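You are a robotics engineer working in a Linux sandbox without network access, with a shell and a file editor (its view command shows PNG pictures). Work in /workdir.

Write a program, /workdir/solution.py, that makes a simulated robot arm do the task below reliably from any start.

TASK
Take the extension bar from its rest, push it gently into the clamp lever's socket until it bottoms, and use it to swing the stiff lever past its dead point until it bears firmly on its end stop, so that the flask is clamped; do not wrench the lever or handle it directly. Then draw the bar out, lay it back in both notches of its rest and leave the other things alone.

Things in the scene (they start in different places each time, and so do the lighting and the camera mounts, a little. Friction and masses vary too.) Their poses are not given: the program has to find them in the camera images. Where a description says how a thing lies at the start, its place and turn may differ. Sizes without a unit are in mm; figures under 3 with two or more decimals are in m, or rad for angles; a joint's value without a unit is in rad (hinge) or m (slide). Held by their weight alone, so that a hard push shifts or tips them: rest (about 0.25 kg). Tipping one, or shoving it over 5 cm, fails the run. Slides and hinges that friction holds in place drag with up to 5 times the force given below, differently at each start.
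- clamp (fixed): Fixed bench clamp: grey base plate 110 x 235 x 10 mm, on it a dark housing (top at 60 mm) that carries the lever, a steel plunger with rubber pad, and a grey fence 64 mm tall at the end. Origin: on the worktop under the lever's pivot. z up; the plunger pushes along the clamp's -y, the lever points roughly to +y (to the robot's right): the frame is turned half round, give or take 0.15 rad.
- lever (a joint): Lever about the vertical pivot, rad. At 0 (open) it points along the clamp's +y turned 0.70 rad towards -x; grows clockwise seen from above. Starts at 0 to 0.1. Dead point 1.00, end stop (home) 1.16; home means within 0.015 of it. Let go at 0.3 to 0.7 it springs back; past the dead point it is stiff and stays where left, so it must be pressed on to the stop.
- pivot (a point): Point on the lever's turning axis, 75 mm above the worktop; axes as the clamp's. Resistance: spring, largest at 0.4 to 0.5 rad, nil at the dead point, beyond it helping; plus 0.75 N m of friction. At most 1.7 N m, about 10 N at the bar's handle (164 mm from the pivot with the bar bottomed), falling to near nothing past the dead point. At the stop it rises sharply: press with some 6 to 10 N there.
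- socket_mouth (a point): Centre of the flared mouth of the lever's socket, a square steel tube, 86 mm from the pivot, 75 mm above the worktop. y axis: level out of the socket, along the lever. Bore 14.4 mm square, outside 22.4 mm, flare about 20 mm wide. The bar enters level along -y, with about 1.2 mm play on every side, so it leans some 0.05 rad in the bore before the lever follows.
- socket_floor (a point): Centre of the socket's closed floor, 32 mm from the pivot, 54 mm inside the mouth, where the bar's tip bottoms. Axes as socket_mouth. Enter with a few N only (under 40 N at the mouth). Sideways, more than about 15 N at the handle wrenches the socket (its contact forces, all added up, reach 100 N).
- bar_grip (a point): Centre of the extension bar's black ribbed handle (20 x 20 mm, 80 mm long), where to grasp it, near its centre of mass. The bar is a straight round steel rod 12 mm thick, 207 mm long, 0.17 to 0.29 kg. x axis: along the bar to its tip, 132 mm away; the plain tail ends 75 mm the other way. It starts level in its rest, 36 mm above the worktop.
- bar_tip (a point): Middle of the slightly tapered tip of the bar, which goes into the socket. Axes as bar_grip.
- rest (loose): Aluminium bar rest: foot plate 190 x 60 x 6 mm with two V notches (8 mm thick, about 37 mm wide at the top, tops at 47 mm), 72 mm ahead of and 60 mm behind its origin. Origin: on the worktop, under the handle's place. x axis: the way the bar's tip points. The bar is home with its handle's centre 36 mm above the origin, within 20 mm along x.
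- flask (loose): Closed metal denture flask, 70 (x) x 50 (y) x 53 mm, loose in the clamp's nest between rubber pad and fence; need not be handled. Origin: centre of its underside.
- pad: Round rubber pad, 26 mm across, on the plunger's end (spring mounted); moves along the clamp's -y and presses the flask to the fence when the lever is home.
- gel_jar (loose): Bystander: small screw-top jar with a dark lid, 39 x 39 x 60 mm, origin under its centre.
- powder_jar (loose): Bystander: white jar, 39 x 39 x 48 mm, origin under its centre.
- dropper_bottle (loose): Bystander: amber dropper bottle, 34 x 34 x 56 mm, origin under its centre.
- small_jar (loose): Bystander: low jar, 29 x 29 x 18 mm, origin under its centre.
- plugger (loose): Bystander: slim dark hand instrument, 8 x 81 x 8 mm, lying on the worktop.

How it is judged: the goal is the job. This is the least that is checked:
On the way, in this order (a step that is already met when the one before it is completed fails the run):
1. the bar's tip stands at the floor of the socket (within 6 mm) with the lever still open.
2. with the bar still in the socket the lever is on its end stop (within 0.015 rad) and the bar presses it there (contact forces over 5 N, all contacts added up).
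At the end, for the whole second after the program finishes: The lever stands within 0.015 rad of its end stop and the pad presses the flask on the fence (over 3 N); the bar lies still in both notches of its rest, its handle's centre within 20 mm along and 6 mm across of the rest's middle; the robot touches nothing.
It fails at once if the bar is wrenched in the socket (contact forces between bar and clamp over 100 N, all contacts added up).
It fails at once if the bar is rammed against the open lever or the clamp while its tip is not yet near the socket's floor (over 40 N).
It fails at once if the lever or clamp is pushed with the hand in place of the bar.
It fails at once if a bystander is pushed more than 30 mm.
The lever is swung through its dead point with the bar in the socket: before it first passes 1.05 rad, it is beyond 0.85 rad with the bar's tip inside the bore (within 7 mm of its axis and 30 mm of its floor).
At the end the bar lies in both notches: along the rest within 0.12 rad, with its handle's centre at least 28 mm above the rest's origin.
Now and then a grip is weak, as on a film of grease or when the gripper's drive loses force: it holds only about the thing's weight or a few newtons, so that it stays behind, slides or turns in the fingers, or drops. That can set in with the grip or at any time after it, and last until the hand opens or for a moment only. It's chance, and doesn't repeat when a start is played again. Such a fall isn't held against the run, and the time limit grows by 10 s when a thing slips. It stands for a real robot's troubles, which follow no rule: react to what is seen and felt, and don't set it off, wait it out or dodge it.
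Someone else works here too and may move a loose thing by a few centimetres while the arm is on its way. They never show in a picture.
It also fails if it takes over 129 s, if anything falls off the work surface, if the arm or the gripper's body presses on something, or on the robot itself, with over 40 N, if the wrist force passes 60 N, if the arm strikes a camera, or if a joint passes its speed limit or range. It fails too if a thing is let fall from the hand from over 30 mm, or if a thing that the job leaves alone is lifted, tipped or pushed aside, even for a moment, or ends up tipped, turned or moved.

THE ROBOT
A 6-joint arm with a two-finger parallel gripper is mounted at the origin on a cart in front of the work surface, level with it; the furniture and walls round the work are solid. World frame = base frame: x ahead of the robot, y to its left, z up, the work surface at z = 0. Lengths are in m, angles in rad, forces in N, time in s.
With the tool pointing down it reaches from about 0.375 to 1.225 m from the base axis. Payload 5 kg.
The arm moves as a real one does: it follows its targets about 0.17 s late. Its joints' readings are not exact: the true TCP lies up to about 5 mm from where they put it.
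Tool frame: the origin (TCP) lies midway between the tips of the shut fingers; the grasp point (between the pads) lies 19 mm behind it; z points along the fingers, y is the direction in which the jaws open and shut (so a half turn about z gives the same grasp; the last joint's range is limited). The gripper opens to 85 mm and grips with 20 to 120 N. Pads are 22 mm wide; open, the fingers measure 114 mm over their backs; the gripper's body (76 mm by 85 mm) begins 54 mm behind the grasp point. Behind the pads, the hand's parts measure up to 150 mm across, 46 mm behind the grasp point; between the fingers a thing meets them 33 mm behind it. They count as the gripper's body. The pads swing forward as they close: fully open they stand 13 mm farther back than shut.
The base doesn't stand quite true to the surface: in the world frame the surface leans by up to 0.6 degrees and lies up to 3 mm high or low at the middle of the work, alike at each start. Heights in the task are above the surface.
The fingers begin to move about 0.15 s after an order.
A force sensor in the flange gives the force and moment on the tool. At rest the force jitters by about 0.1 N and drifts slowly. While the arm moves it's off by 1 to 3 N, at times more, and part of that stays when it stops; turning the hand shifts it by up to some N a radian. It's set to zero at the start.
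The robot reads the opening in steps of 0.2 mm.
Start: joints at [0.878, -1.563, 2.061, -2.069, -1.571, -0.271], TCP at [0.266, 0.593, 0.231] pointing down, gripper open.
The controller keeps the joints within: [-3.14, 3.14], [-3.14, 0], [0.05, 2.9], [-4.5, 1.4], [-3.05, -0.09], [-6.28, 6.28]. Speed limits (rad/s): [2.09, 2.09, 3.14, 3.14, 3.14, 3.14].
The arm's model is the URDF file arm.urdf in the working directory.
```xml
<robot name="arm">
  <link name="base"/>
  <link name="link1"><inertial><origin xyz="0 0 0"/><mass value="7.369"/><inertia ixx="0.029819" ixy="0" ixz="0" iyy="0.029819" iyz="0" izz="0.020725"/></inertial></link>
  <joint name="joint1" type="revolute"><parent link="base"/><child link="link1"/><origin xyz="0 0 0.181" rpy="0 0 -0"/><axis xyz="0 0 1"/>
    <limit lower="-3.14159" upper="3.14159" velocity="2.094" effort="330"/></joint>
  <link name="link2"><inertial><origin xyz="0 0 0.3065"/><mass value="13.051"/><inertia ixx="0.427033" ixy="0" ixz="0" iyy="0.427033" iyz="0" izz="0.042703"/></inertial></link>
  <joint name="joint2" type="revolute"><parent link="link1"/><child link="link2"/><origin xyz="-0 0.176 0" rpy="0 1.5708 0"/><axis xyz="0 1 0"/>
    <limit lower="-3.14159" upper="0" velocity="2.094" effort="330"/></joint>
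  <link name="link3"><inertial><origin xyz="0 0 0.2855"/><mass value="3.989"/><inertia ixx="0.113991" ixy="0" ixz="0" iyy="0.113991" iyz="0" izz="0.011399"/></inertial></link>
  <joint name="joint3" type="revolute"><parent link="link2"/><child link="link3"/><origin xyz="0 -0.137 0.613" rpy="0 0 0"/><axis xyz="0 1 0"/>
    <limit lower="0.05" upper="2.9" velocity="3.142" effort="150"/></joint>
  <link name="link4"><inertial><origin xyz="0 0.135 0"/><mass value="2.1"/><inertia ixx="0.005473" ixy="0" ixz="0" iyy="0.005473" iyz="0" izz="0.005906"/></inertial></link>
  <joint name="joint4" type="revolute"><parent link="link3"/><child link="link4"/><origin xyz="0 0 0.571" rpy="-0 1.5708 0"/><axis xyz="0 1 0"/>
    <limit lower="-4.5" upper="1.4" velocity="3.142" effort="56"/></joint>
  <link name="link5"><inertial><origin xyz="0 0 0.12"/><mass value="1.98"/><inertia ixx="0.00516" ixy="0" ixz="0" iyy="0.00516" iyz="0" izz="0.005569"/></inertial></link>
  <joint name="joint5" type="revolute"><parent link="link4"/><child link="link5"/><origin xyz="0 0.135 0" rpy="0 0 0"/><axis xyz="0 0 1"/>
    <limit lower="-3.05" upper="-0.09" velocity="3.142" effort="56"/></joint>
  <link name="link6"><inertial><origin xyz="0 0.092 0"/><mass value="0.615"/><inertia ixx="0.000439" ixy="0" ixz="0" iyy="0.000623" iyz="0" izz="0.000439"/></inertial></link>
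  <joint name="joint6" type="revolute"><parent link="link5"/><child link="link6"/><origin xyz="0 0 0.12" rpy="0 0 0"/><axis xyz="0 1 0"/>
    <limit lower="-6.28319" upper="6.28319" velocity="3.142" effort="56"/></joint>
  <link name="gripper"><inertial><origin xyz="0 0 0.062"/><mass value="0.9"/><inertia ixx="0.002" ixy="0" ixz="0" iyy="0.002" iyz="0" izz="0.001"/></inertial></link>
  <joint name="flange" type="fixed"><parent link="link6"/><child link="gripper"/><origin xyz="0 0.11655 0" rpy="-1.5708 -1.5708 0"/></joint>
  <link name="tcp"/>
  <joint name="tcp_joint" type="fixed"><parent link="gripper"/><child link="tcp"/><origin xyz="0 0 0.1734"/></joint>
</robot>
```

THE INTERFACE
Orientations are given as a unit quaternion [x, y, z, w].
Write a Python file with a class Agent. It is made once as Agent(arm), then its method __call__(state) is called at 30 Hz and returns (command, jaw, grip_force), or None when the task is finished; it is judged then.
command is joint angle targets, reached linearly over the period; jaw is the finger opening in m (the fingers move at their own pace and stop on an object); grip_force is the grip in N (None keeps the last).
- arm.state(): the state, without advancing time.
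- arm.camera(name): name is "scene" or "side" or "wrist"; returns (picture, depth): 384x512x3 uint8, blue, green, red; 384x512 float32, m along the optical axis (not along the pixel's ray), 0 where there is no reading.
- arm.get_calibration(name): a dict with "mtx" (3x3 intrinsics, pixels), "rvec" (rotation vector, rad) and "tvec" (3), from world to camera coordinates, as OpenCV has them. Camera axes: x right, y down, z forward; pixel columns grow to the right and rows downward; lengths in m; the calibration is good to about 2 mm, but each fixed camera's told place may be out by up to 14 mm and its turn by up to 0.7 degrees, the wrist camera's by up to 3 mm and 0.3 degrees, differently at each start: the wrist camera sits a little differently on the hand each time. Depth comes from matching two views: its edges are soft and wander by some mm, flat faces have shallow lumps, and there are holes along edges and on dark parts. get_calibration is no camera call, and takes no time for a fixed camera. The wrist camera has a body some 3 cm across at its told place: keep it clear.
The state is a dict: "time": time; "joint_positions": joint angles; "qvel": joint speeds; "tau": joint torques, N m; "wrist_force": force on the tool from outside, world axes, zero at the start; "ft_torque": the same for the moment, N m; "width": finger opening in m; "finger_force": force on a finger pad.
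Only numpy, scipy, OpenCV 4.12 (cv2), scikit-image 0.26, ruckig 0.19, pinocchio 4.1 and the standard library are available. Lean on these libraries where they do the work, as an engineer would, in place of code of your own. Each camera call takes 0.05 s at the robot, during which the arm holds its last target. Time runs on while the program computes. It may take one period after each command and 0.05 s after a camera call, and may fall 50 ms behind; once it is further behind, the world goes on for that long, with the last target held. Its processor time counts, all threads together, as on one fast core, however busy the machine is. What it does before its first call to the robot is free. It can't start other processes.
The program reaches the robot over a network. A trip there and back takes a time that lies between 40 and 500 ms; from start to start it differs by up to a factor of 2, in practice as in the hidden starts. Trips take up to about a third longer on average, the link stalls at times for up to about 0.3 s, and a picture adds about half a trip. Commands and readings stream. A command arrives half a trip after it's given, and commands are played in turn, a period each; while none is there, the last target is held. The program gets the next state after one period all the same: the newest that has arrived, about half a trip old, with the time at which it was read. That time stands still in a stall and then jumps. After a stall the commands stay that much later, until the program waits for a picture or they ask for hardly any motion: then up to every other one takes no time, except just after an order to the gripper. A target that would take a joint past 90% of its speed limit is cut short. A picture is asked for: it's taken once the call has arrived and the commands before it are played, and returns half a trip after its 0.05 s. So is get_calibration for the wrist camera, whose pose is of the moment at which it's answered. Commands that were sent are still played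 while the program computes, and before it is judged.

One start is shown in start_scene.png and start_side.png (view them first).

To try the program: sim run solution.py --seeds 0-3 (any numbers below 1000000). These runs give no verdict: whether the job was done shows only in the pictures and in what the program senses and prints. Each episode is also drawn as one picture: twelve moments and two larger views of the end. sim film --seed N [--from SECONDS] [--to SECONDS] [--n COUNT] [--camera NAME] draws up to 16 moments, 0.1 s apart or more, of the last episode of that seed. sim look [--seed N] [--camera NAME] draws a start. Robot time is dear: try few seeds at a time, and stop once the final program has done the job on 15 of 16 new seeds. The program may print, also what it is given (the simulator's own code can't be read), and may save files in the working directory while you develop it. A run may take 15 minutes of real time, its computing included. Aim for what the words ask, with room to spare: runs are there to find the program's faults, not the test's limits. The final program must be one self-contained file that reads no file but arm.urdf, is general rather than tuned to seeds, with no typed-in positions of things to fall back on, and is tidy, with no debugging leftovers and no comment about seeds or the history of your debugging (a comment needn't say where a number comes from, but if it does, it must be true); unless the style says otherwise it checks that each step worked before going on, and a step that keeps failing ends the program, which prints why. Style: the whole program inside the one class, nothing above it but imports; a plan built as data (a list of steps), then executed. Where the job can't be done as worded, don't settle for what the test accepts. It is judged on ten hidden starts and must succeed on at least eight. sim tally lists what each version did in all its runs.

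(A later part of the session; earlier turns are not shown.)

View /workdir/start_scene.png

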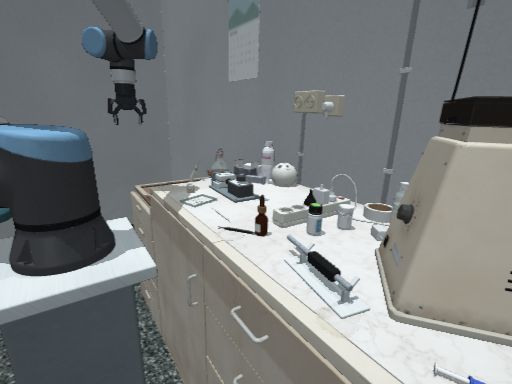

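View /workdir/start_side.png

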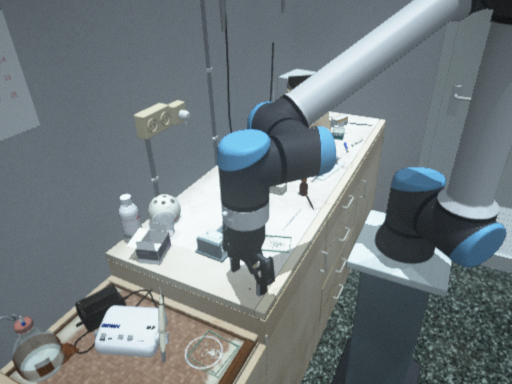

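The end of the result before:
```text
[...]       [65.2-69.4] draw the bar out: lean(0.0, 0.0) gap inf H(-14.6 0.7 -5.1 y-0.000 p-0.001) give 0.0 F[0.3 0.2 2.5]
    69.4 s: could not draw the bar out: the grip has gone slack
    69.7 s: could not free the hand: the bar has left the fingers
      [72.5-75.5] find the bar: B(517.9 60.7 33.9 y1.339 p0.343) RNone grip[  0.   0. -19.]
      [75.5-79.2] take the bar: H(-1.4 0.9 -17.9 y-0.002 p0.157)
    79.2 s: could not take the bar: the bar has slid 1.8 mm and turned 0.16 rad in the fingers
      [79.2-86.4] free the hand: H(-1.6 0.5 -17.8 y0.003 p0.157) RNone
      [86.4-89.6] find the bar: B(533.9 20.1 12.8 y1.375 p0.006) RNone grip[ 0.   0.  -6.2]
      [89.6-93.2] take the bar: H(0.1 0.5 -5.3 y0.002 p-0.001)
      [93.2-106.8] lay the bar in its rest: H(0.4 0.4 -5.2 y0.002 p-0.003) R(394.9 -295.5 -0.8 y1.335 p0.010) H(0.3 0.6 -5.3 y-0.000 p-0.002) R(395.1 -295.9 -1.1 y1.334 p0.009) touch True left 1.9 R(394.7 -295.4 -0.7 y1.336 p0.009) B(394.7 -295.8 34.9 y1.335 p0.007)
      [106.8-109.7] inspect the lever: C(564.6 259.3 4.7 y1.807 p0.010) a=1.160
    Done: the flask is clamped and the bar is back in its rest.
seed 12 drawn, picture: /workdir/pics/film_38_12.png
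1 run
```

```bash
cd /workdir; PYTHONPATH=dev python3 - <<'E'
from ed import *
cut("        x, y, z = self.local(self.bar, tops).T","        shift = max(",'''        x, y, _ = self.local(self.bar, tops).T
        beside = (np.abs(y) > self.NARROW / 2) & (np.hypot(x, y) < 0.10)
        neighbours = spatial.KDTree(self.columns(tops[beside], 0.0), balanced_tree=False)
        fingers = self.FINGERS.copy()
        fingers[:, 1] += np.sign(fingers[:, 1]) * (self.NARROW / 2 - self.HALF_WIDTH)

        def merit(shift):
            pose = self.bar * self.frame(x=shift, z=lift)
            return self.clearance(neighbours, fingers, [pose], 0.003) - 0.05 * abs(shift)

''')
rep('''        if self.depth() > self.STAND_OFF:
            back = self.bar.rotation[:, 0] * (self.STAND_OFF - self.depth())
            yield from self.move(self.frame(*back[:2]) * self.target, 0.02)
''','''        yield from self.back_out()
''')
rep('''    def set_bar_down(self''','''    def back_out(self):
        """If the tip may be caught in or under the socket, pull the bar level back until it is free."""
        if self.depth() > self.STAND_OFF and self.tip()[2] < self.SOCKET_HEIGHT + 0.02:
            back = self.bar.rotation[:, 0] * (self.STAND_OFF - self.depth())
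            yield from self.move(self.frame(*back[:2], 0.001) * self.target, 0.02)

    def set_bar_down(self''')
rep('''        if not self.seated():
            yield from self.move(self.frame(z=0.025)''','''        if not self.seated():
            yield from self.back_out()
            yield from self.move(self.frame(z=0.025)''')
cut("    def depth(self):","    def in_socket",'''    def tip(self):
        """The bar's tip in the clamp's frame."""
        return self.local(self.clamp, self.bar.act(np.array([self.TIP, 0, 0])))

    def depth(self):
        """How far the bar's tip is inside the circle on which the socket's mouth moves."""
        return self.MOUTH - np.hypot(*self.tip()[:2])

    def seated(self):
        return self.depth() > self.SAFE_DEPTH and abs(self.tip()[2] - self.SOCKET_HEIGHT) < 0.008

''')
save()
E
cat > dev/grips.py <<'E'
import sys,time; sys.path.insert(0,'dev'); sys.path.insert(0,'.')
from u import *
from solution import Agent
a=Agent(None)
for fn in sys.argv[1:]:
  for im,dp,_,st,tag,mount,K,hold,clamp in pickle.load(open(fn,'rb'))[0]:
    if tag not in('find the bar','find the rest'): continue
    a.intrinsics=K;a.mount=pin.SE3(mount);v,u=np.mgrid[:384,:512];a.rays=np.stack([u,v,u*0+1],-1)@np.linalg.inv(K).T
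    a.clamp=pin.SE3(clamp);V=a.make_view(im,dp,pin.SE3(fk(st['joint_positions'])));a.bar=a.spot_bar(V)
    print(fn,round(st['time'],1),a.bar and (a.bar.translation,round(a.bar_support(V,a.bar),3),a.choose_grip(V).translation))
E
python3 dev/grips.py data/r1[6-9].pkl; python3 dev/pl.py data/r18.pkl 23 28
```

View /workdir/m1.png

```text
data/r16.pkl 15.1 (array([ 0.4564, -0.3404,  0.0327]), np.float64(0.096), array([ 0.   ,  0.   , -0.019]))
data/r16.pkl 17.2 (array([ 0.4556, -0.3417,  0.0335]), np.float64(0.094), array([ 0.   ,  0.   , -0.019]))
data/r16.pkl 18.9 (array([ 0.4558, -0.3416,  0.0333]), np.float64(0.092), array([ 0.   ,  0.   , -0.019]))
data/r16.pkl 30.5 (array([0.514 , 0.004 , 0.0125]), np.float64(0.112), array([ 0.    ,  0.    , -0.0059]))
data/r16.pkl 32.7 (array([0.5142, 0.0033, 0.0113]), np.float64(0.112), array([ 0.    ,  0.    , -0.0065]))
data/r16.pkl 67.1 (array([0.589 , 0.0786, 0.0702]), np.float64(0.064), array([ 0.   ,  0.   , -0.019]))
data/r16.pkl 68.9 (array([0.5892, 0.0789, 0.0697]), np.float64(0.062), array([ 0.   ,  0.   , -0.019]))
data/r16.pkl 85.2 (array([0.5862, 0.0787, 0.07  ]), np.float64(0.068), array([ 0.   ,  0.   , -0.019]))
data/r16.pkl 87.1 (array([0.5863, 0.0786, 0.0698]), np.float64(0.068), array([ 0.   ,  0.   , -0.019]))
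data/r16.pkl 111.4 (array([0.5833, 0.0129, 0.0119]), np.float64(0.112), array([ 0.   ,  0.   , -0.006]))
data/r16.pkl 113.3 (array([0.5832, 0.0128, 0.0114]), np.float64(0.112), array([ 0.    ,  0.    , -0.0064]))
data/r17.pkl 16.3 (array([ 0.3934, -0.3276,  0.0325]), np.float64(0.094), array([ 0.015,  0.   , -0.019]))
data/r17.pkl 18.6 (array([ 0.3939, -0.3289,  0.0321]), np.float64(0.098), array([ 0.   ,  0.   , -0.019]))
data/r17.pkl 20.5 (array([ 0.3939, -0.3293,  0.032 ]), np.float64(0.094), array([ 0.   ,  0.   , -0.019]))
data/r17.pkl 72.6 (array([ 0.3219, -0.1243,  0.0116]), np.float64(0.094), array([ 0.   ,  0.   , -0.007]))
data/r17.pkl 75.4 (array([ 0.3238, -0.1242,  0.01  ]), np.float64(0.112), array([ 0.    ,  0.    , -0.0075]))
data/r18.pkl 16.6 (array([ 0.3516, -0.4193,  0.0296]), np.float64(0.082), array([ 0.   ,  0.   , -0.019]))
data/r18.pkl 19.1 (array([ 0.3487, -0.4209,  0.0311]), np.float64(0.094), array([ 0.   ,  0.   , -0.019]))
data/r18.pkl 21.1 (array([ 0.349 , -0.421 ,  0.0311]), np.float64(0.094), array([ 0.   ,  0.   , -0.019]))
data/r18.pkl 31.1 (array([ 0.3496, -0.4193,  0.0306]), np.float64(0.096), array([ 0.   ,  0.   , -0.019]))
data/r18.pkl 33.1 (array([ 0.3487, -0.42  ,  0.0311]), np.float64(0.08), array([ 0.   ,  0.   , -0.019]))
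data/r18.pkl 70.3 (array([0.5563, 0.0051, 0.0671]), np.float64(0.066), array([ 0.   ,  0.   , -0.019]))
data/r18.pkl 72.3 (array([0.5561, 0.0049, 0.0675]), np.float64(0.068), array([ 0.   ,  0.   , -0.019]))
data/r19.pkl 13.9 (array([ 0.3927, -0.2994,  0.0336]), np.float64(0.096), array([ 0.   ,  0.   , -0.019]))
data/r19.pkl 15.9 (array([ 0.3935, -0.3002,  0.0344]), np.float64(0.096), array([ 0.   ,  0.   , -0.019]))
data/r19.pkl 17.6 (array([ 0.3934, -0.3006,  0.0343]), np.float64(0.064), array([ 0.   ,  0.   , -0.019]))
data/r19.pkl 27.9 (array([ 0.4593, -0.2025,  0.0106]), np.float64(0.09), array([ 0.015 ,  0.    , -0.0058]))
data/r19.pkl 29.9 (array([ 0.4604, -0.2017,  0.0101]), np.float64(0.084), array([ 0.015 ,  0.    , -0.0065]))
data/r19.pkl 73.7 (array([0.5179, 0.0607, 0.0339]), np.float64(0.102), array([ 0.   ,  0.   , -0.019]))
data/r19.pkl 75.5 (array([0.5186, 0.0596, 0.033 ]), np.float64(0.104), array([ 0.   ,  0.   , -0.019]))
data/r19.pkl 87.8 (array([0.5339, 0.0201, 0.0128]), np.float64(0.112), array([ 0.    ,  0.    , -0.0062]))
data/r19.pkl 89.6 (array([0.5346, 0.0202, 0.0124]), np.float64(0.11), array([ 0.    ,  0.    , -0.0065]))
0.0 get ready; 1.1 find the clamp; 3.5 align the camera; 8.6 survey the room round the lever; 13.2 find a clear way for the bar; 14.2 find the rest; 15.8 find the bar; 20.3 take the bar; 24.4 bottom the bar in the socket; 26.2 free the hand; 29.2 find the bar; 32.4 take the bar; 36.5 bottom the bar in the socket; 56.3 swing the lever home; 62.1 free the hand; 66.2 measure the lever; 67.4 find the bar; 71.5 take the bar; 74.7 bottom the bar in the socket; 80.7 swing the lever home; 93.3 draw the bar out; 100.8 lay the bar in its rest; 115.2 inspect the lever;
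```

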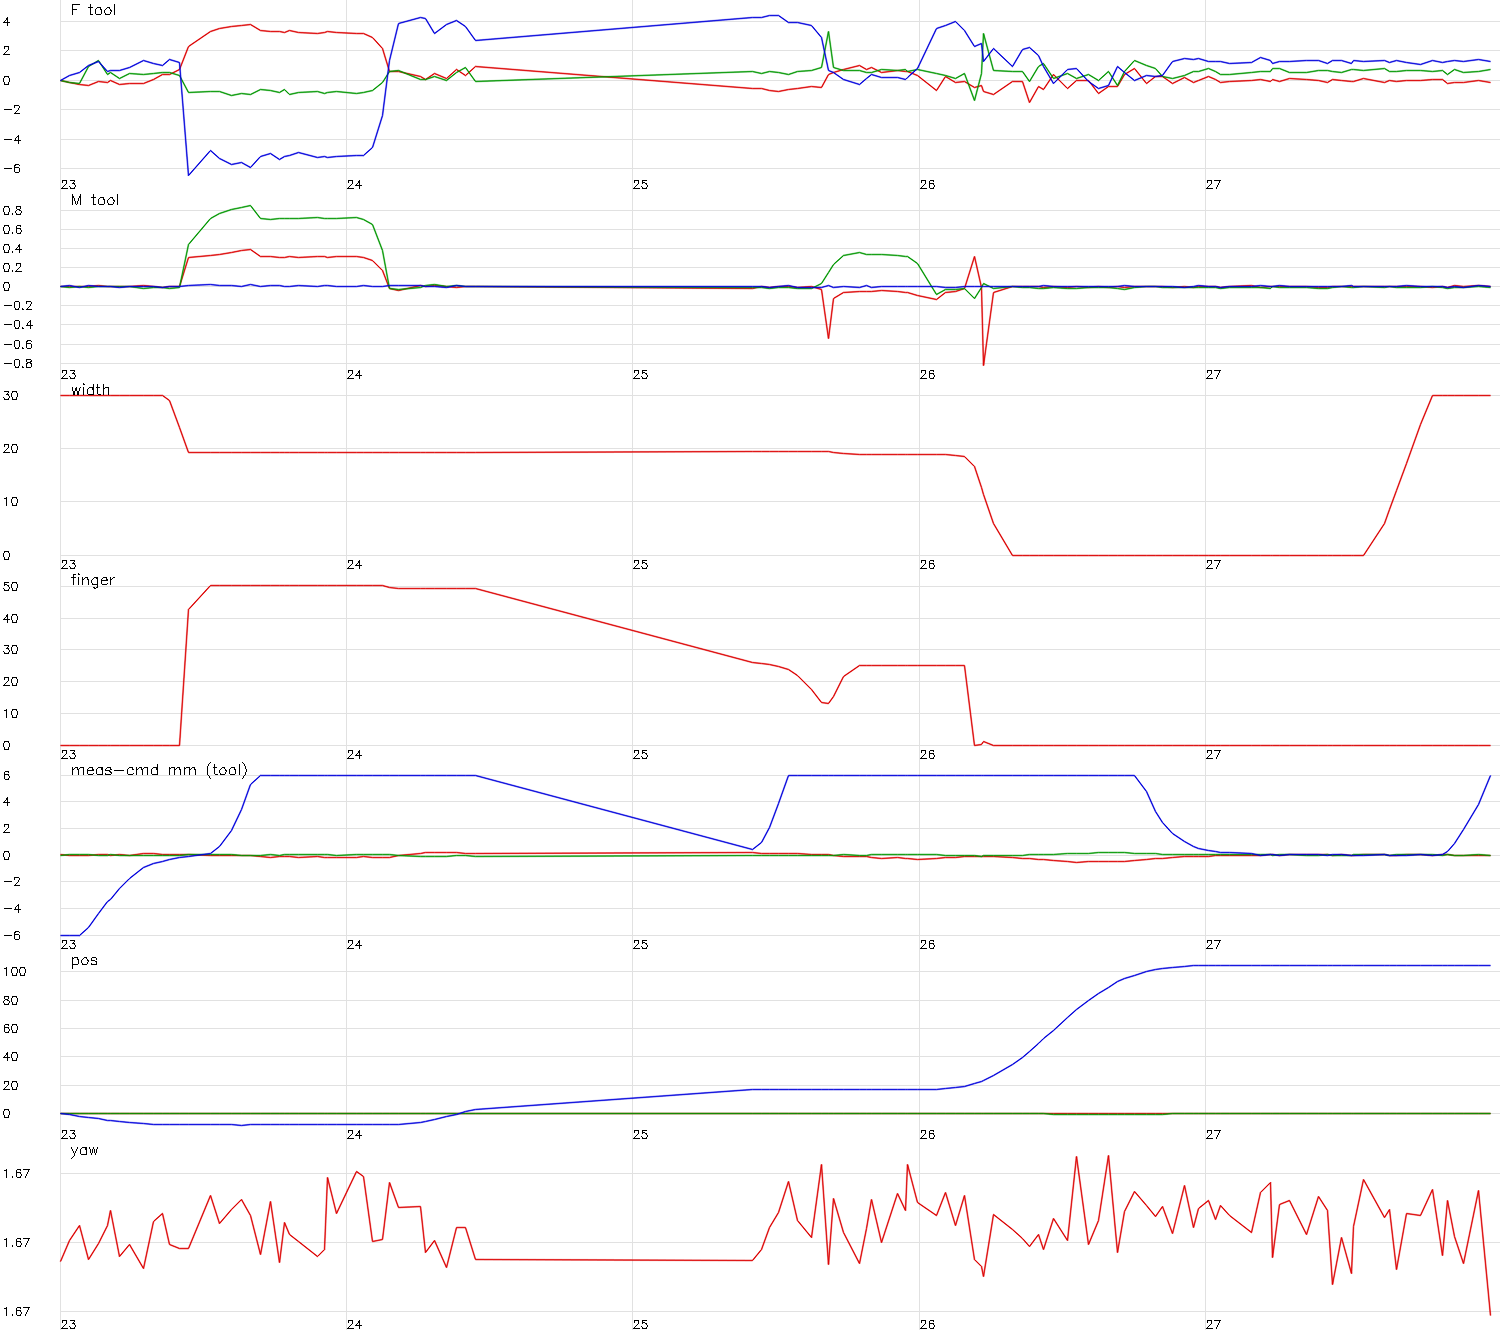

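```bash
cd /workdir; PYTHONPATH=dev python3 - <<'E'
from ed import *
rep('self.state["finger_force"] < 0.4 * self.GRIP else 0','self.state["finger_force"] < self.SLACK_GRIP else 0')
rep('self.weak_ticks < 6','self.weak_ticks < 4')
rep('self.state["finger_force"] > 0.6 * self.GRIP','self.state["finger_force"] > self.SLACK_GRIP')
rep('WIDE, NARROW, GRIP = 0.085, 0.036, 50.0','WIDE, NARROW = 0.085, 0.036\n    GRIP, SLACK_GRIP = 50.0, 32.0')
rep("        self.state = self.joints = self.target = None\n","        self.state = self.hand = self.joints = self.target = None\n        self.trip = self.mount = self.intrinsics = self.rays = None\n")
rep("self.grasp = self.surroundings = None","self.grasp = None\n        self.overhead = self.surroundings = None")
save()
E
cat solution.py; awk 'length>120' solution.py
```

```text
from collections import Counter, deque, namedtuple
from itertools import pairwise, product
from types import SimpleNamespace

import cv2
import numpy as np
import pinocchio as pin
import ruckig
from scipy import ndimage, optimize, spatial
from skimage import measure


class Agent:
    """Closes the bench clamp with its extension bar and lays the bar back in its rest.

    Everything is measured with the wrist camera, which rides on the tip's side of the hand.
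    Frames of things have z up and x the way the bar's tip points when it is in them.
    Steps are generators that yield once per control period. Units are m, rad, N and s.
    """

    class Trouble(Exception):
        """A step's check has failed."""

    Step = namedtuple("Step", "name action needed resume")

    PERIOD = 1 / 30
    TIME_LIMIT = 129.0
    TRIES = 5

    # The bar, its rest and the clamp.
    TIP, TAIL, HALF_HANDLE, HALF_WIDTH, ROD_RADIUS = 0.132, 0.075, 0.040, 0.010, 0.006
    REST_HEIGHT = 0.036
    MOUTH, BORE_DEPTH, FLARE, SOCKET_HEIGHT = 0.086, 0.054, 0.007, 0.075
    LIP = 0.0895             # the flare's rim, from the pivot
    OPEN_TURN, DEAD_POINT, HOME = 0.70, 1.00, 1.16
    SPRING_ZONE = (0.2, 0.9)      # lever angles at which the bar must not be let go

    # The hand.
    DOWN = pin.SE3(np.diag([1.0, -1.0, -1.0]), np.zeros(3))
    GRASP_DEPTH = 0.019
    SENSOR = np.array([0.0, 0.0, -0.290])   # where the wrist's moments are taken, in the tool frame
    WIDE, NARROW = 0.085, 0.036
    GRIP, SLACK_GRIP = 50.0, 32.0

    # Spheres (x, y, z, radius), in the held bar's frame, that stand for the hand and for all that moves with it.
    FINGERS = np.array([(0, side * y, z, radius) for side in (-1, 1) for y, z, radius in (
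        (0.015, -0.009, 0.013), (0.022, 0.015, 0.018), (0.040, 0.040, 0.022), (0.055, 0.055, 0.022))])
    BODY = np.vstack([[(x, 0, 0, 0.006) for x in (*np.arange(-0.070, -0.039, 0.005), 0.05, 0.06, 0.07)],
                      [(x, 0, 0, 0.0125) for x in np.arange(-0.032, 0.033, 0.008)],
                      FINGERS,
                      [(0, 0, z, 0.065) for z in np.arange(0.17, 0.40, 0.045)]])

    # Working the socket.
    STAND_OFF = -0.012       # tip's depth before entering and after leaving
    SAFE_DEPTH = 0.024       # from this depth on the socket carries the bar alone
    MIDWAY = 0.032
    USABLE_PLAY = 0.0019
    SWING_LEAN = 0.04
    MAX_TORQUE = 2.9
    PRESS_TORQUE = 1.3       # 8 N at the handle
    STOP_STIFFNESS = 60.0    # of arm, grip and end stop together, N m / rad

    # Viewpoints that cover the bench, and the grid on which its clutter is mapped.
    STATIONS = ((0.56, 0.16), (0.44, -0.30), (0.56, -0.10), (0.66, 0.08), (0.44, 0.02), (0.56, 0.28))
    STATION_HEIGHT = 0.27
    MAP_CORNER, MAP_SHAPE, MAP_CELL = np.array([0.1, -0.8]), (225, 400), 0.004

    def __init__(self, arm):
        self.arm = arm
        self.model = pin.buildModelFromUrdf("arm.urdf")
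        self.data = self.model.createData()
        self.tcp = self.model.getFrameId("tcp")
        self.state = self.hand = self.joints = self.target = None
        self.trip = self.mount = self.intrinsics = self.rays = None
        self.jaw = self.WIDE
        self.wrenches = deque(maxlen=3)
        self.tare = np.zeros((2, 3))
        self.clutter = np.full(self.MAP_SHAPE, np.nan)
        self.clamp = self.rest = self.bar = self.grasp = None
        self.overhead = self.surroundings = None
        self.hold = None            # the bar's pose in the tool frame while it is held
        self.angle = 0.0            # the lever's
        self.lever_known = self.clamped = self.grip_trusted = False
        self.weak_ticks = 0
        self.routine = self.execute(self.make_plan())

    def __call__(self, state):
        self.state = state
        self.hand = self.forward(state["joint_positions"])
        self.wrenches.append(np.array([state["wrist_force"], state["ft_torque"]]) @ self.hand.rotation)
        try:
            next(self.routine)
        except StopIteration:
            return None
        return self.joints, self.jaw, self.GRIP

    # ------------------------------------------------------------------ the plan

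    def make_plan(self):
        """Each step: its name, what it does, whether it is needed, and where to resume if it fails (None: stop)."""
        def always():
            return True

        def lever_open():
            return not self.clamped

        again = "free the hand"
        return [self.Step(*step) for step in (
            ("get ready", self.get_ready, always, "get ready"),
            ("find the clamp", self.find_clamp, always, "find the clamp"),
            ("align the camera", self.align_camera, always, "find the clamp"),
            ("survey the room round the lever", self.survey_room, always, "survey the room round the lever"),
            ("find a clear way for the bar", self.check_room, always, None),
            ("find the rest", self.find_rest, always, "find the rest"),
            ("free the hand", self.free_hand, lambda: self.jaw == 0, again),
            ("measure the lever", self.measure_lever, lambda: not self.lever_known, again),
            ("find the bar", self.find_bar, always, again),
            ("take the bar", self.take_bar, lambda: not (self.clamped and self.bar_is_home()), again),
            ("bottom the bar in the socket", self.insert_bar, lever_open, again),
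            ("swing the lever home", self.swing_lever, lever_open, again),
            ("draw the bar out", self.draw_bar, lambda: self.hold is not None and self.seated(), again),
            ("lay the bar in its rest", self.lay_bar, lambda: self.hold is not None, again),
            ("inspect the lever", self.inspect_lever, lambda: self.state["time"] < self.TIME_LIMIT - 8, again),
        )]

    def execute(self, plan):
        names = [step.name for step in plan]
        failures = Counter()
        index = 0
        while index < len(plan):
            step = plan[index]
            index += 1
            if not step.needed():
                continue
            try:
                yield from step.action()
            except self.Trouble as trouble:
                self.grip_trusted = False
                failures[step.name] += 1
                print(f"{self.state['time']:.1f} s: could not {step.name}: {trouble}")
                if step.resume is None or failures[step.name] == self.TRIES:
                    print("Giving up: the job is not done.")
                    return
                index = names.index(step.resume)
        print("Done: the flask is clamped and the bar is back in its rest.")

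    def require(self, condition, complaint):
        if not condition:
            raise self.Trouble(complaint)

    # ------------------------------------------------------------------ the steps

    def get_ready(self):
        """Learn the trip's time, how the camera sits on the hand, and what juts out at the wrist's height."""
        self.joints, self.target = np.array(self.state["joint_positions"]), self.hand
        camera, self.intrinsics, self.rays = self.calibration("wrist")
        self.mount = self.hand.actInv(camera)
        self.trip = float(np.clip(self.arm.state()["time"] - self.state["time"], 0.3, 0.6))
        camera, _, rays = self.calibration("scene")
        _, depth = self.arm.camera("scene")
        points = (rays * depth[..., None])[self.smooth(depth, 0.04)] @ camera.rotation.T + camera.translation
        self.overhead = points[(points[:, 2] > 0.2) & (points[:, 2] < 0.55)]
        yield

    def find_clamp(self):
        for station in self.STATIONS:
            view = yield from self.survey(*station)
            lever = self.fit_lever(view, np.pi / 2 + self.OPEN_TURN + np.arange(-0.8, 0.8, 0.08))
            if lever is None:
                continue
            yaws = self.heading(lever) - self.OPEN_TURN + np.arange(-0.1, 0.25, 0.04)
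            base = self.fit_flat(view, self.clamp_outline, 0.010, 0.005, yaws, lever.translation, 0.25, may_slide=True)
            if base is not None:
                self.clamp = base
                self.place_lever(lever)
                return
        raise self.Trouble("it is not in sight")

    def align_camera(self):
        """See the pivot with the hand turned as at either end of the swing, and make both views agree."""
        yaws = [self.heading(self.lever(self.angle))]
        turned, first = yield from self.view_lever(self.HOME, yaws)
        straight, second = yield from self.view_lever(self.angle, yaws)
        turn = (turned.hand.rotation - straight.hand.rotation)[:2, :2]
        shift = np.append(np.linalg.solve(turn, (second.translation - first.translation)[:2]), 0.0)
        self.require(np.linalg.norm(shift) < 0.008, "the two views of the pivot disagree")
        self.mount = self.frame(*shift) * self.mount
        self.place_lever(self.frame(*(straight.hand.rotation @ shift)) * second)
        self.lever_known = True

    def survey_room(self):
        """Model what stands where the bar's tail and the hand must go."""
        tops = []
        for angle in (self.angle + 0.3, self.HOME - 0.15):
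            x, y, _ = self.lever(angle).act(np.array([-0.22, 0.0, 0.0]))
            view = yield from self.survey(x, y - self.mount.translation[0], 0.19)
            tops.append(view.points[view.solid & (view.height > 0.04)])
        tops = np.vstack(tops)
        radius = np.hypot(*self.local(self.clamp, tops).T[:2])
        columns = self.columns(tops[(radius > self.LIP + 0.010) & (radius < 0.34)], 0.035)
        self.surroundings = spatial.KDTree(np.vstack([columns, self.overhead]), balanced_tree=False)

    def check_room(self):
        self.slide_lean(self.angle)
        self.swing_pitch()
        self.slide_lean(self.HOME)
        yield

    def find_rest(self):
        for station in self.STATIONS[1:] + self.STATIONS[:1]:
            view = yield from self.survey(*station)
            self.bar = self.spot_bar(view)
            if self.bar is not None:
                self.rest = self.fit_rest(view, self.bar)
            if self.rest is not None:
                return
        raise self.Trouble("no rest with the bar in it is in sight")

    def free_hand(self):
        """Let go of the bar where something carries it, so that it can be gripped afresh."""
        yield from self.settle()
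        if self.hold is not None and self.state["width"] > self.ROD_RADIUS:
            view = yield from self.look()
            self.hold = self.measure_hold(view) or self.hold
            self.bar = view.hand * self.hold
            if not self.seated():
                yield from self.set_bar_down(self.fit_rest(view, self.rest))
        yield from self.release()

    def measure_lever(self):
        yaws = [self.heading(self.lever(angle)) for angle in np.arange(0, self.HOME + 0.08, 0.08)]
        _, lever = yield from self.view_lever(self.angle, yaws)
        self.place_lever(lever)
        self.lever_known = True

    def find_bar(self):
        """Look where the bar was last known to be, then more widely; end just above its handle."""
        self.jaw = self.WIDE
        x, y, z = self.bar.translation
        spots = [self.frame(x, y, max(z + rise, self.headroom(self.bar)), self.heading(self.bar))
                 for rise in (0.10, 0.17)]
        stations = [self.frame(*station, self.STATION_HEIGHT, np.pi / 2) for station in self.STATIONS]
        for spot in spots + sorted(stations, key=lambda station: self.distance(station, self.bar)):
            yield from self.travel(spot * self.DOWN)
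            view = yield from self.look()
            bar = self.spot_bar(view)
            if bar is not None:
                break
        self.require(bar is not None, "it is not in sight")
        self.rest = self.fit_rest(view, self.rest) or self.rest
        for _ in range(4):
            self.bar = bar
            grip = self.choose_grip(view)
            grasp = bar * grip
            yield from self.travel(self.frame(z=max(0.06, self.headroom(bar) - grasp.translation[2])) * grasp)
            view = yield from self.look()
            bar = self.fit_bar(view, self.bar) or self.spot_bar(view)
            self.require(bar is not None, "it has gone from under the hand")
            if self.distance(bar, self.bar) < 0.008:
                self.bar, self.grasp = bar, bar * grip
                return
        raise self.Trouble("it does not lie still")

    def take_bar(self):
        self.jaw = self.NARROW
        yield from self.wait(0.3)
        yield from self.move(self.frame(z=0.010) * self.grasp, 0.10)
        yield from self.move(self.grasp, 0.03)
        self.jaw = 0.0
        yield from self.wait(1.5 + self.trip, until=lambda: self.state["finger_force"] > 0.8 * self.GRIP)
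        self.require(abs(self.state["width"] - 2 * self.HALF_WIDTH) < 0.004, "the fingers are not on the handle")
        self.require(self.state["finger_force"] > self.SLACK_GRIP, "the grip is weak")
        self.hold, self.grip_trusted = self.grasp.actInv(self.bar), True
        if not self.seated():
            yield from self.back_out()
            yield from self.move(self.frame(z=0.025) * self.target, 0.06)
            yield from self.check_hold(slack=2.0)

    def insert_bar(self):
        depth = min(self.depth(), self.BORE_DEPTH - 0.003) if self.seated() else self.STAND_OFF
        lean = self.slide_lean(self.angle, depth)
        if not self.seated():
            yield from self.carry(self.in_socket(self.angle, depth, lean))
            yield from self.check_hold()
            yield from self.move_bar(self.in_socket(self.angle, depth, lean), 0.10)
            yield from self.check_hold()
        self.lever_known = False
        yield from self.slide(depth, self.BORE_DEPTH - 0.003, lean, 0.013)
        yield from self.zero_forces()
        beyond = self.in_socket(self.angle, self.BORE_DEPTH + 0.003, lean)
        bottomed = yield from self.touch(beyond, lambda: -self.bar_force()[0] > 2.0)
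        yield from self.check_hold()
        self.require(bottomed, "the socket's floor was not felt")

    def swing_lever(self):
        """Swing briskly past the dead point, creep on to the stop, press on it, then take the load off."""
        start, depth, pitch = self.angle, self.depth() - 0.001, self.swing_pitch()
        torques = []

        def pose(angle):
            self.angle = angle
            yaw = -self.SWING_LEAN * min(1.0, (angle - start) / 0.04)
            return self.in_socket(angle, depth, (pitch, yaw)) * self.hold.inverse()

        def resisted():
            torque = self.lever_torque()
            self.require(torque < self.MAX_TORQUE, f"the lever resists with {torque:.1f} N m")
            if self.angle > max(self.DEAD_POINT, start + 0.04):
                torques.append(torque)
            return self.angle > self.HOME and torque > max(min(torques, default=torque) + 0.2, 0.6)

        yield from self.move(pose(start), 0.01)
        yield from self.zero_forces()
        try:
< truncated lines 315-688 >
...  np.fmax.at(self.clutter, self.cells(points[:, :2]), points[:, 2])
        return view

    def cells(self, xy):
        index = np.clip(((xy - self.MAP_CORNER) / self.MAP_CELL).astype(int), 0, np.array(self.MAP_SHAPE) - 1)
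        return index[..., 0], index[..., 1]

    def obstacles(self, margin, unseen=0.0):
        """The map's heights, spread sideways by a margin; large unseen areas get the given height."""
        known = ndimage.binary_closing(~np.isnan(self.clutter), iterations=3)
        heights = np.where(known, np.nan_to_num(self.clutter), unseen).astype(np.float32)
        size = 2 * round(margin / self.MAP_CELL) + 1
        return cv2.dilate(heights, cv2.getStructuringElement(cv2.MORPH_ELLIPSE, (size, size)))

    def headroom(self, pose):
        """The height at which the open fingers are above everything round a place."""
        return self.under(self.obstacles(0.07), pose.translation[:2]) + 0.01

    @staticmethod
    def columns(tops, floor):
        """Points that fill the space from the floor up to the low tops that were seen."""
        cell = 0.0015
        tops = np.unique(np.round(tops[tops[:, 2] < 0.17] / cell), axis=0) * cell
        points = (tops[:, None] - np.outer(np.arange(0, 0.17, 2 * cell), [0, 0, 1])).reshape(-1, 3)
        return points[points[:, 2] > floor]

    @staticmethod
    def clearance(tree, spheres, poses, ample):
        """The least gap between a tree's points and spheres put at each of the poses, up to an ample one."""
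        centres = np.array([spheres[:, :3] @ pose.rotation.T + pose.translation for pose in poses])
        return min(ample, *(tree.query(centres[:, index], distance_upper_bound=radius + ample)[0].min() - radius
                            for index, radius in enumerate(spheres[:, 3])))

    def under(self, heights, xy):
        return heights[self.cells(xy)]

    def under_bar(self, heights, places):
        """The heights along the bar's length, for an array of places (x, y, heading)."""
        ahead = np.stack([np.cos(places[..., 2]), np.sin(places[..., 2])], axis=-1)
        along = np.linspace(-self.TAIL, self.TIP, 9)[:, None]
        return self.under(heights, places[..., None, :2] + along * ahead[..., None, :])

    # ------------------------------------------------------------------ vision

    def calibration(self, name):
        """A camera's pose, its intrinsics and its pixels' rays."""
        told = self.arm.get_calibration(name)
        intrinsics = np.array(told["mtx"])
        rows, columns = np.mgrid[:384, :512]
        rays = np.stack([columns, rows, np.ones_like(rows)], axis=-1) @ np.linalg.inv(intrinsics).T
        return pin.SE3(pin.exp3(np.ravel(told["rvec"])), np.ravel(told["tvec"])).inverse(), intrinsics, rays

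    @staticmethod
    def smooth(depth, step):
        """The pixels away from depth edges, where readings float between near and far."""
        return (depth > 0) & (cv2.morphologyEx(depth, cv2.MORPH_GRADIENT, np.ones((3, 3))) < step)

    def look(self):
        for _ in range(9):
            yield from self.command(self.target)
        picture, depth = self.arm.camera("wrist")
        self.state = self.arm.state()
        self.hand = self.forward(self.state["joint_positions"])
        return self.make_view(picture, depth, self.hand)

    def make_view(self, picture, depth, hand):
        """Turn a wrist picture into world points, with the worktop's plane fitted to them."""
        camera = hand * self.mount
        depth = depth[tuple(ndimage.distance_transform_edt(depth == 0, return_distances=False, return_indices=True))]
        points = (self.rays * depth[..., None]) @ camera.rotation.T + camera.translation
        sample = points[::4, ::4].reshape(-1, 3)
        sample = sample[np.abs(sample[:, 2]) < 0.015]
        self.require(len(sample) > 300, "the worktop is not in sight")
        design = np.column_stack([sample[:, :2], np.ones(len(sample))])
        plane = np.array([0.0, 0.0, np.median(sample[:, 2])])
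        for band in (0.006, 0.003, 0.002, 0.002):
            on = np.abs(design @ plane - sample[:, 2]) < band
            plane = np.linalg.lstsq(design[on], sample[on, 2], rcond=None)[0]
        bench = self.aimed([0, 0, plane[2]], [1, 0, plane[0]], [-plane[0], -plane[1], 1])
        in_hand = ndimage.binary_dilation((points - hand.translation) @ hand.rotation[:, 2] < 0.0, iterations=4)
        return SimpleNamespace(
            hand=hand, camera=camera, bench=bench, points=points, depth=depth, grey=picture.max(axis=2),
            height=((points - bench.translation) @ bench.rotation[:, 2]).astype(np.float32),
            in_hand=in_hand, solid=self.smooth(depth, 0.012) & ~in_hand)

    @staticmethod
    def box(x, y, centre, half_x, half_y):
        """Signed distance to a rectangle that lies on the x axis."""
        dx, dy = np.abs(x - centre) - half_x, np.abs(y) - half_y
        return np.hypot(np.maximum(dx, 0), np.maximum(dy, 0)) + np.minimum(np.maximum(dx, dy), 0)

    def lever_outline(self, x, y):
        """The round hub and the tube with its flare."""
        half_width = 0.0112 + 0.25 * np.clip(-x - 0.078, 0, 0.011)
        return np.minimum(self.box(x, y, -self.LIP / 2, self.LIP / 2, half_width), np.hypot(x, y) - 0.020)

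    def clamp_outline(self, x, y):
        return self.box(x, y, 0.068, 0.1175, 0.055)

    def rest_outline(self, x, y):
        return self.box(x, y, 0.006, 0.095, 0.030)

    def fit_lever(self, view, yaws, near=None):
        return self.fit_flat(view, self.lever_outline, 0.085, 0.010, yaws, near, 0.65)

    def fit_rest(self, view, near):
        yaws = self.heading(near) + np.arange(-0.45, 0.46, 0.05)
        return self.fit_flat(view, self.rest_outline, 0.006, 0.003, yaws, near.translation, 0.25)

    def fit_flat(self, view, outline, top, drop, yaws, near, min_score, may_slide=False):
        """Find a part by the outline of its flat top, which lies at a known height; None if it isn't seen.

        A template match in plan view finds it roughly. The outline is then fitted to the contour
        that runs `drop` below the top. Whatever stands higher may hide the part and is ignored.
        """
        cell, half = 0.002, 100
        height = cv2.GaussianBlur(view.height, (0, 0), 0.8)
        hidden = ndimage.binary_dilation(height > top + drop + 0.002, iterations=2)
        evidence = np.where(hidden, 0, np.where(height < top - drop, -1, 1)).astype(np.float32)
        face = view.camera.actInv(view.bench * self.frame(z=top))
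        to_picture = self.intrinsics @ np.column_stack([face.rotation[:, :2], face.translation])
        centre, size = (view.hand.translation, half + 150) if near is None else (near, half + 40)
        corner = self.local(view.bench, centre)[:2] - size * cell
        to_face = np.array([[cell, 0, corner[0]], [0, cell, corner[1]], [0, 0, 1]])
        plan_view = cv2.warpPerspective(evidence, to_picture @ to_face, (2 * size + 1, 2 * size + 1),
                                        flags=cv2.INTER_LINEAR | cv2.WARP_INVERSE_MAP)

        def misfit(fit, x, y):
            x, y, cos, sin = x - fit[0], y - fit[1], np.cos(fit[2]), np.sin(fit[2])
            return outline(x * cos + y * sin, y * cos - x * sin) - fit[3]

        def match(yaw):
            distance = misfit([0, 0, yaw, 0], *np.mgrid[-half:half + 1, -half:half + 1][::-1] * cell)
            inside, around = np.abs(distance + 0.006) < 0.006, np.abs(distance - 0.006) < 0.006
            template = (inside / inside.sum() - around / around.sum()).astype(np.float32) / 2
            _, score, _, place = cv2.minMaxLoc(cv2.matchTemplate(plan_view, template, cv2.TM_CCORR))
            return score, [*(corner + (np.array(place) + half) * cell), yaw, 0.0]

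        score, guess = max(map(match, yaws))
        if score < min_score:
            return None
        rows, columns = np.vstack([np.empty((0, 2)), *measure.find_contours(height, top - drop, mask=~hidden)]).T
        edge = np.linalg.solve(to_picture, np.stack([columns, rows, np.ones_like(rows)]))
        edge = edge[:2] / edge[2]
        edge = edge[:, np.abs(misfit(guess, *edge)) < 0.006]
        if edge.shape[1] < 100:
            return None
        fit = optimize.least_squares(misfit, guess, args=tuple(edge), loss="cauchy", f_scale=0.001,
                                     x_scale=[1, 1, 10, 1])
        if not may_slide and np.linalg.svd(fit.jac[:, :2], compute_uv=False)[-1] < 2.5:
            return None
        return view.bench * self.frame(fit.x[0], fit.x[1], 0.0, fit.x[2])

    def socket_angle(self, view):
        """The lever's angle from the top of its tube, which shows even with the bar in the hand."""
        x, y, z = self.local(self.lever(self.angle), view.points.reshape(-1, 3)).T
        tube = (np.abs(np.hypot(x, y) - 0.066) < 0.010) & (x < 0) & (np.abs(z - 0.086) < 0.006)
        self.require(tube.sum() > 200, "the socket is not in sight")
        return self.angle + np.mean(np.arctan2(y[tube], -x[tube]))

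    def spot_bar(self, view):
        """Find the bar wherever it lies, starting from dark patches the size of its handle."""
        standing = view.solid & (view.height > 0.008) & (view.height < 0.15)
        for darkness in (45, 30, 60, 80, 20, 105):
            patches = measure.label(ndimage.binary_opening(standing & (view.grey < darkness)))
            found = []
            for patch in measure.regionprops(patches):
                if patch.num_pixels < 150:
                    continue
                points = view.points[tuple(patch.coords.T)]
                centre = points.mean(axis=0)
                variances, axes = np.linalg.eigh(np.cov(points.T))
                width, length = np.sqrt(12 * variances[1:])
                if 0.055 < length < 0.10 and 0.010 < width < 0.032:
                    centre[2] -= 0.008
                    found += [self.fit_bar(view, self.aimed(centre, way * axes[:, 2], [0, 0, 1])) for way in (1, -1)]
            bar = self.likeliest_bar(view, found)
            if bar is not None and self.bar_support(view, bar) > 0.04:
                return bar
        return None

    def measure_hold(self, view):
        """The bar's pose in the tool frame, however it has turned in the fingers; None if it isn't there."""
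        expected = view.hand * self.hold
        bar = self.fit_bar(view, expected)
        if bar is None or self.distance(bar, expected) > 0.004:
            guesses = [view.hand * self.aimed([shift, 0, -0.012], [1, 0, np.tan(pitch)], [0, 0, -1])
                       for shift, pitch in product((-0.035, 0.0, 0.035), np.arange(-0.4, 1.1, 0.2))]
            bar = self.likeliest_bar(view, [bar] + [self.fit_bar(view, guess) for guess in guesses])
        return None if bar is None else view.hand.actInv(bar)

    def likeliest_bar(self, view, bars):
        return max((bar for bar in bars if bar is not None), key=lambda bar: self.bar_support(view, bar), default=None)

    def fit_bar(self, view, bar):
        """Refine a guess of the bar's pose; None unless the picture bears the result out."""
        near = (np.linalg.norm(view.points - bar.translation, axis=2) < 0.16) & (view.height > 0.009)
        x, y, z = self.local(self.clamp, view.points[near]).T
        near[near] = (np.hypot(x, y) > self.LIP + 0.004) | (np.abs(z - self.SOCKET_HEIGHT) > 0.02)
        points, grey, in_hand = view.points[near], view.grey[near], view.in_hand[near]
        rays = points - view.camera.translation
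        rays /= np.linalg.norm(rays, axis=1, keepdims=True)
        for radius in (0.016, 0.011, 0.008, 0.0075):
            x, y, z = self.local(bar, points).T
            above = (np.abs(y) < 0.006) & (np.abs(z - self.HALF_WIDTH) < radius - 0.005)
            handle = above & (np.abs(x) < self.HALF_HANDLE - 0.005)
            rod = (np.hypot(y, z) < radius) & (np.abs(x) > self.HALF_HANDLE + 0.007)
            rod &= (x > np.where(in_hand, 0.0, 0.004 - self.TAIL)) & (x < self.TIP - 0.004)
            if handle.sum() < 30 or rod.sum() < 100:
                return None
            # Seen from any side, a rod's surface lies on average pi/4 of its radius before its axis.
            axis = self.local(bar, points[rod] + rays[rod] * self.ROD_RADIUS * np.pi / 4)
            anchor = [x[handle].mean(), 0.0, np.median(z[handle]) - self.HALF_WIDTH]
            weights = np.append(np.ones(len(axis)), np.sqrt(0.05 * len(axis)))
            axis = np.vstack([axis, anchor])
            slope, offset = np.polyfit(axis[:, 0], axis[:, 1:], 1, w=weights)
            black = above & (z - offset[1] - slope[1] * x > 0.0078) & (np.abs(x) < 0.075)
            black &= grey <= max((np.median(grey[handle]) + np.median(grey[rod])) / 2, np.percentile(grey[handle], 80))
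            if black.sum() < 30:
                return None
            along = np.sort(x[black])
            unbroken = max(np.split(along, np.flatnonzero(np.diff(along) > 0.006) + 1), key=len)
            shift = np.percentile(unbroken, 99) - self.HALF_HANDLE
            bar = bar * self.aimed([shift, *(offset + slope * shift)], [1, *slope], [0, 0, 1])
        return bar if self.bar_support(view, bar) >= 0.012 else None

    def bar_support(self, view, bar):
        """The length of thin rod seen where a pose predicts it, less twice the length seen to be missing."""
        step = 0.002
        along = np.arange(0.004 - self.TAIL, self.TIP - 0.004, step)
        along = along[np.abs(along) > self.HALF_HANDLE + 0.004]
        lines = np.array([[(x, y, 0.0) for x in along] for y in (0.0, -0.012, 0.012)])
        lines = self.local(view.camera, lines @ bar.rotation.T + bar.translation)
        columns, rows, _ = np.moveaxis(lines @ self.intrinsics.T / lines[..., 2:], -1, 0)
        middle, left, right = ndimage.map_coordinates(view.depth, [rows, columns], order=0, cval=np.nan) - lines[..., 2]
        seen = (np.abs(middle + self.ROD_RADIUS) < 0.004) & (np.fmin(left, right) > -0.001)
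        return step * (seen.sum() - 2 * (middle > 0.002).sum())

    # ------------------------------------------------------------------ geometry

    @staticmethod
    def frame(x=0.0, y=0.0, z=0.0, yaw=0.0):
        return pin.SE3(pin.rpy.rpyToMatrix(0.0, 0.0, yaw), np.array([x, y, z], float))

    @staticmethod
    def aimed(origin, ahead, up):
        x = np.divide(ahead, np.linalg.norm(ahead))
        y = np.cross(up, x)
        y /= np.linalg.norm(y)
        return pin.SE3(np.column_stack([x, y, np.cross(x, y)]), np.array(origin, float))

    @staticmethod
    def local(pose, points):
        return (points - pose.translation) @ pose.rotation

    @staticmethod
    def distance(one, other):
        return np.linalg.norm(one.translation - other.translation)

    @staticmethod
    def heading(pose):
        return np.arctan2(pose.rotation[1, 0], pose.rotation[0, 0])

    @staticmethod
    def wrap(angle):
        return (angle + np.pi) % (2 * np.pi) - np.pi

    def flat(self, pose):
        return np.array([*pose.translation[:2], self.heading(pose)])
```

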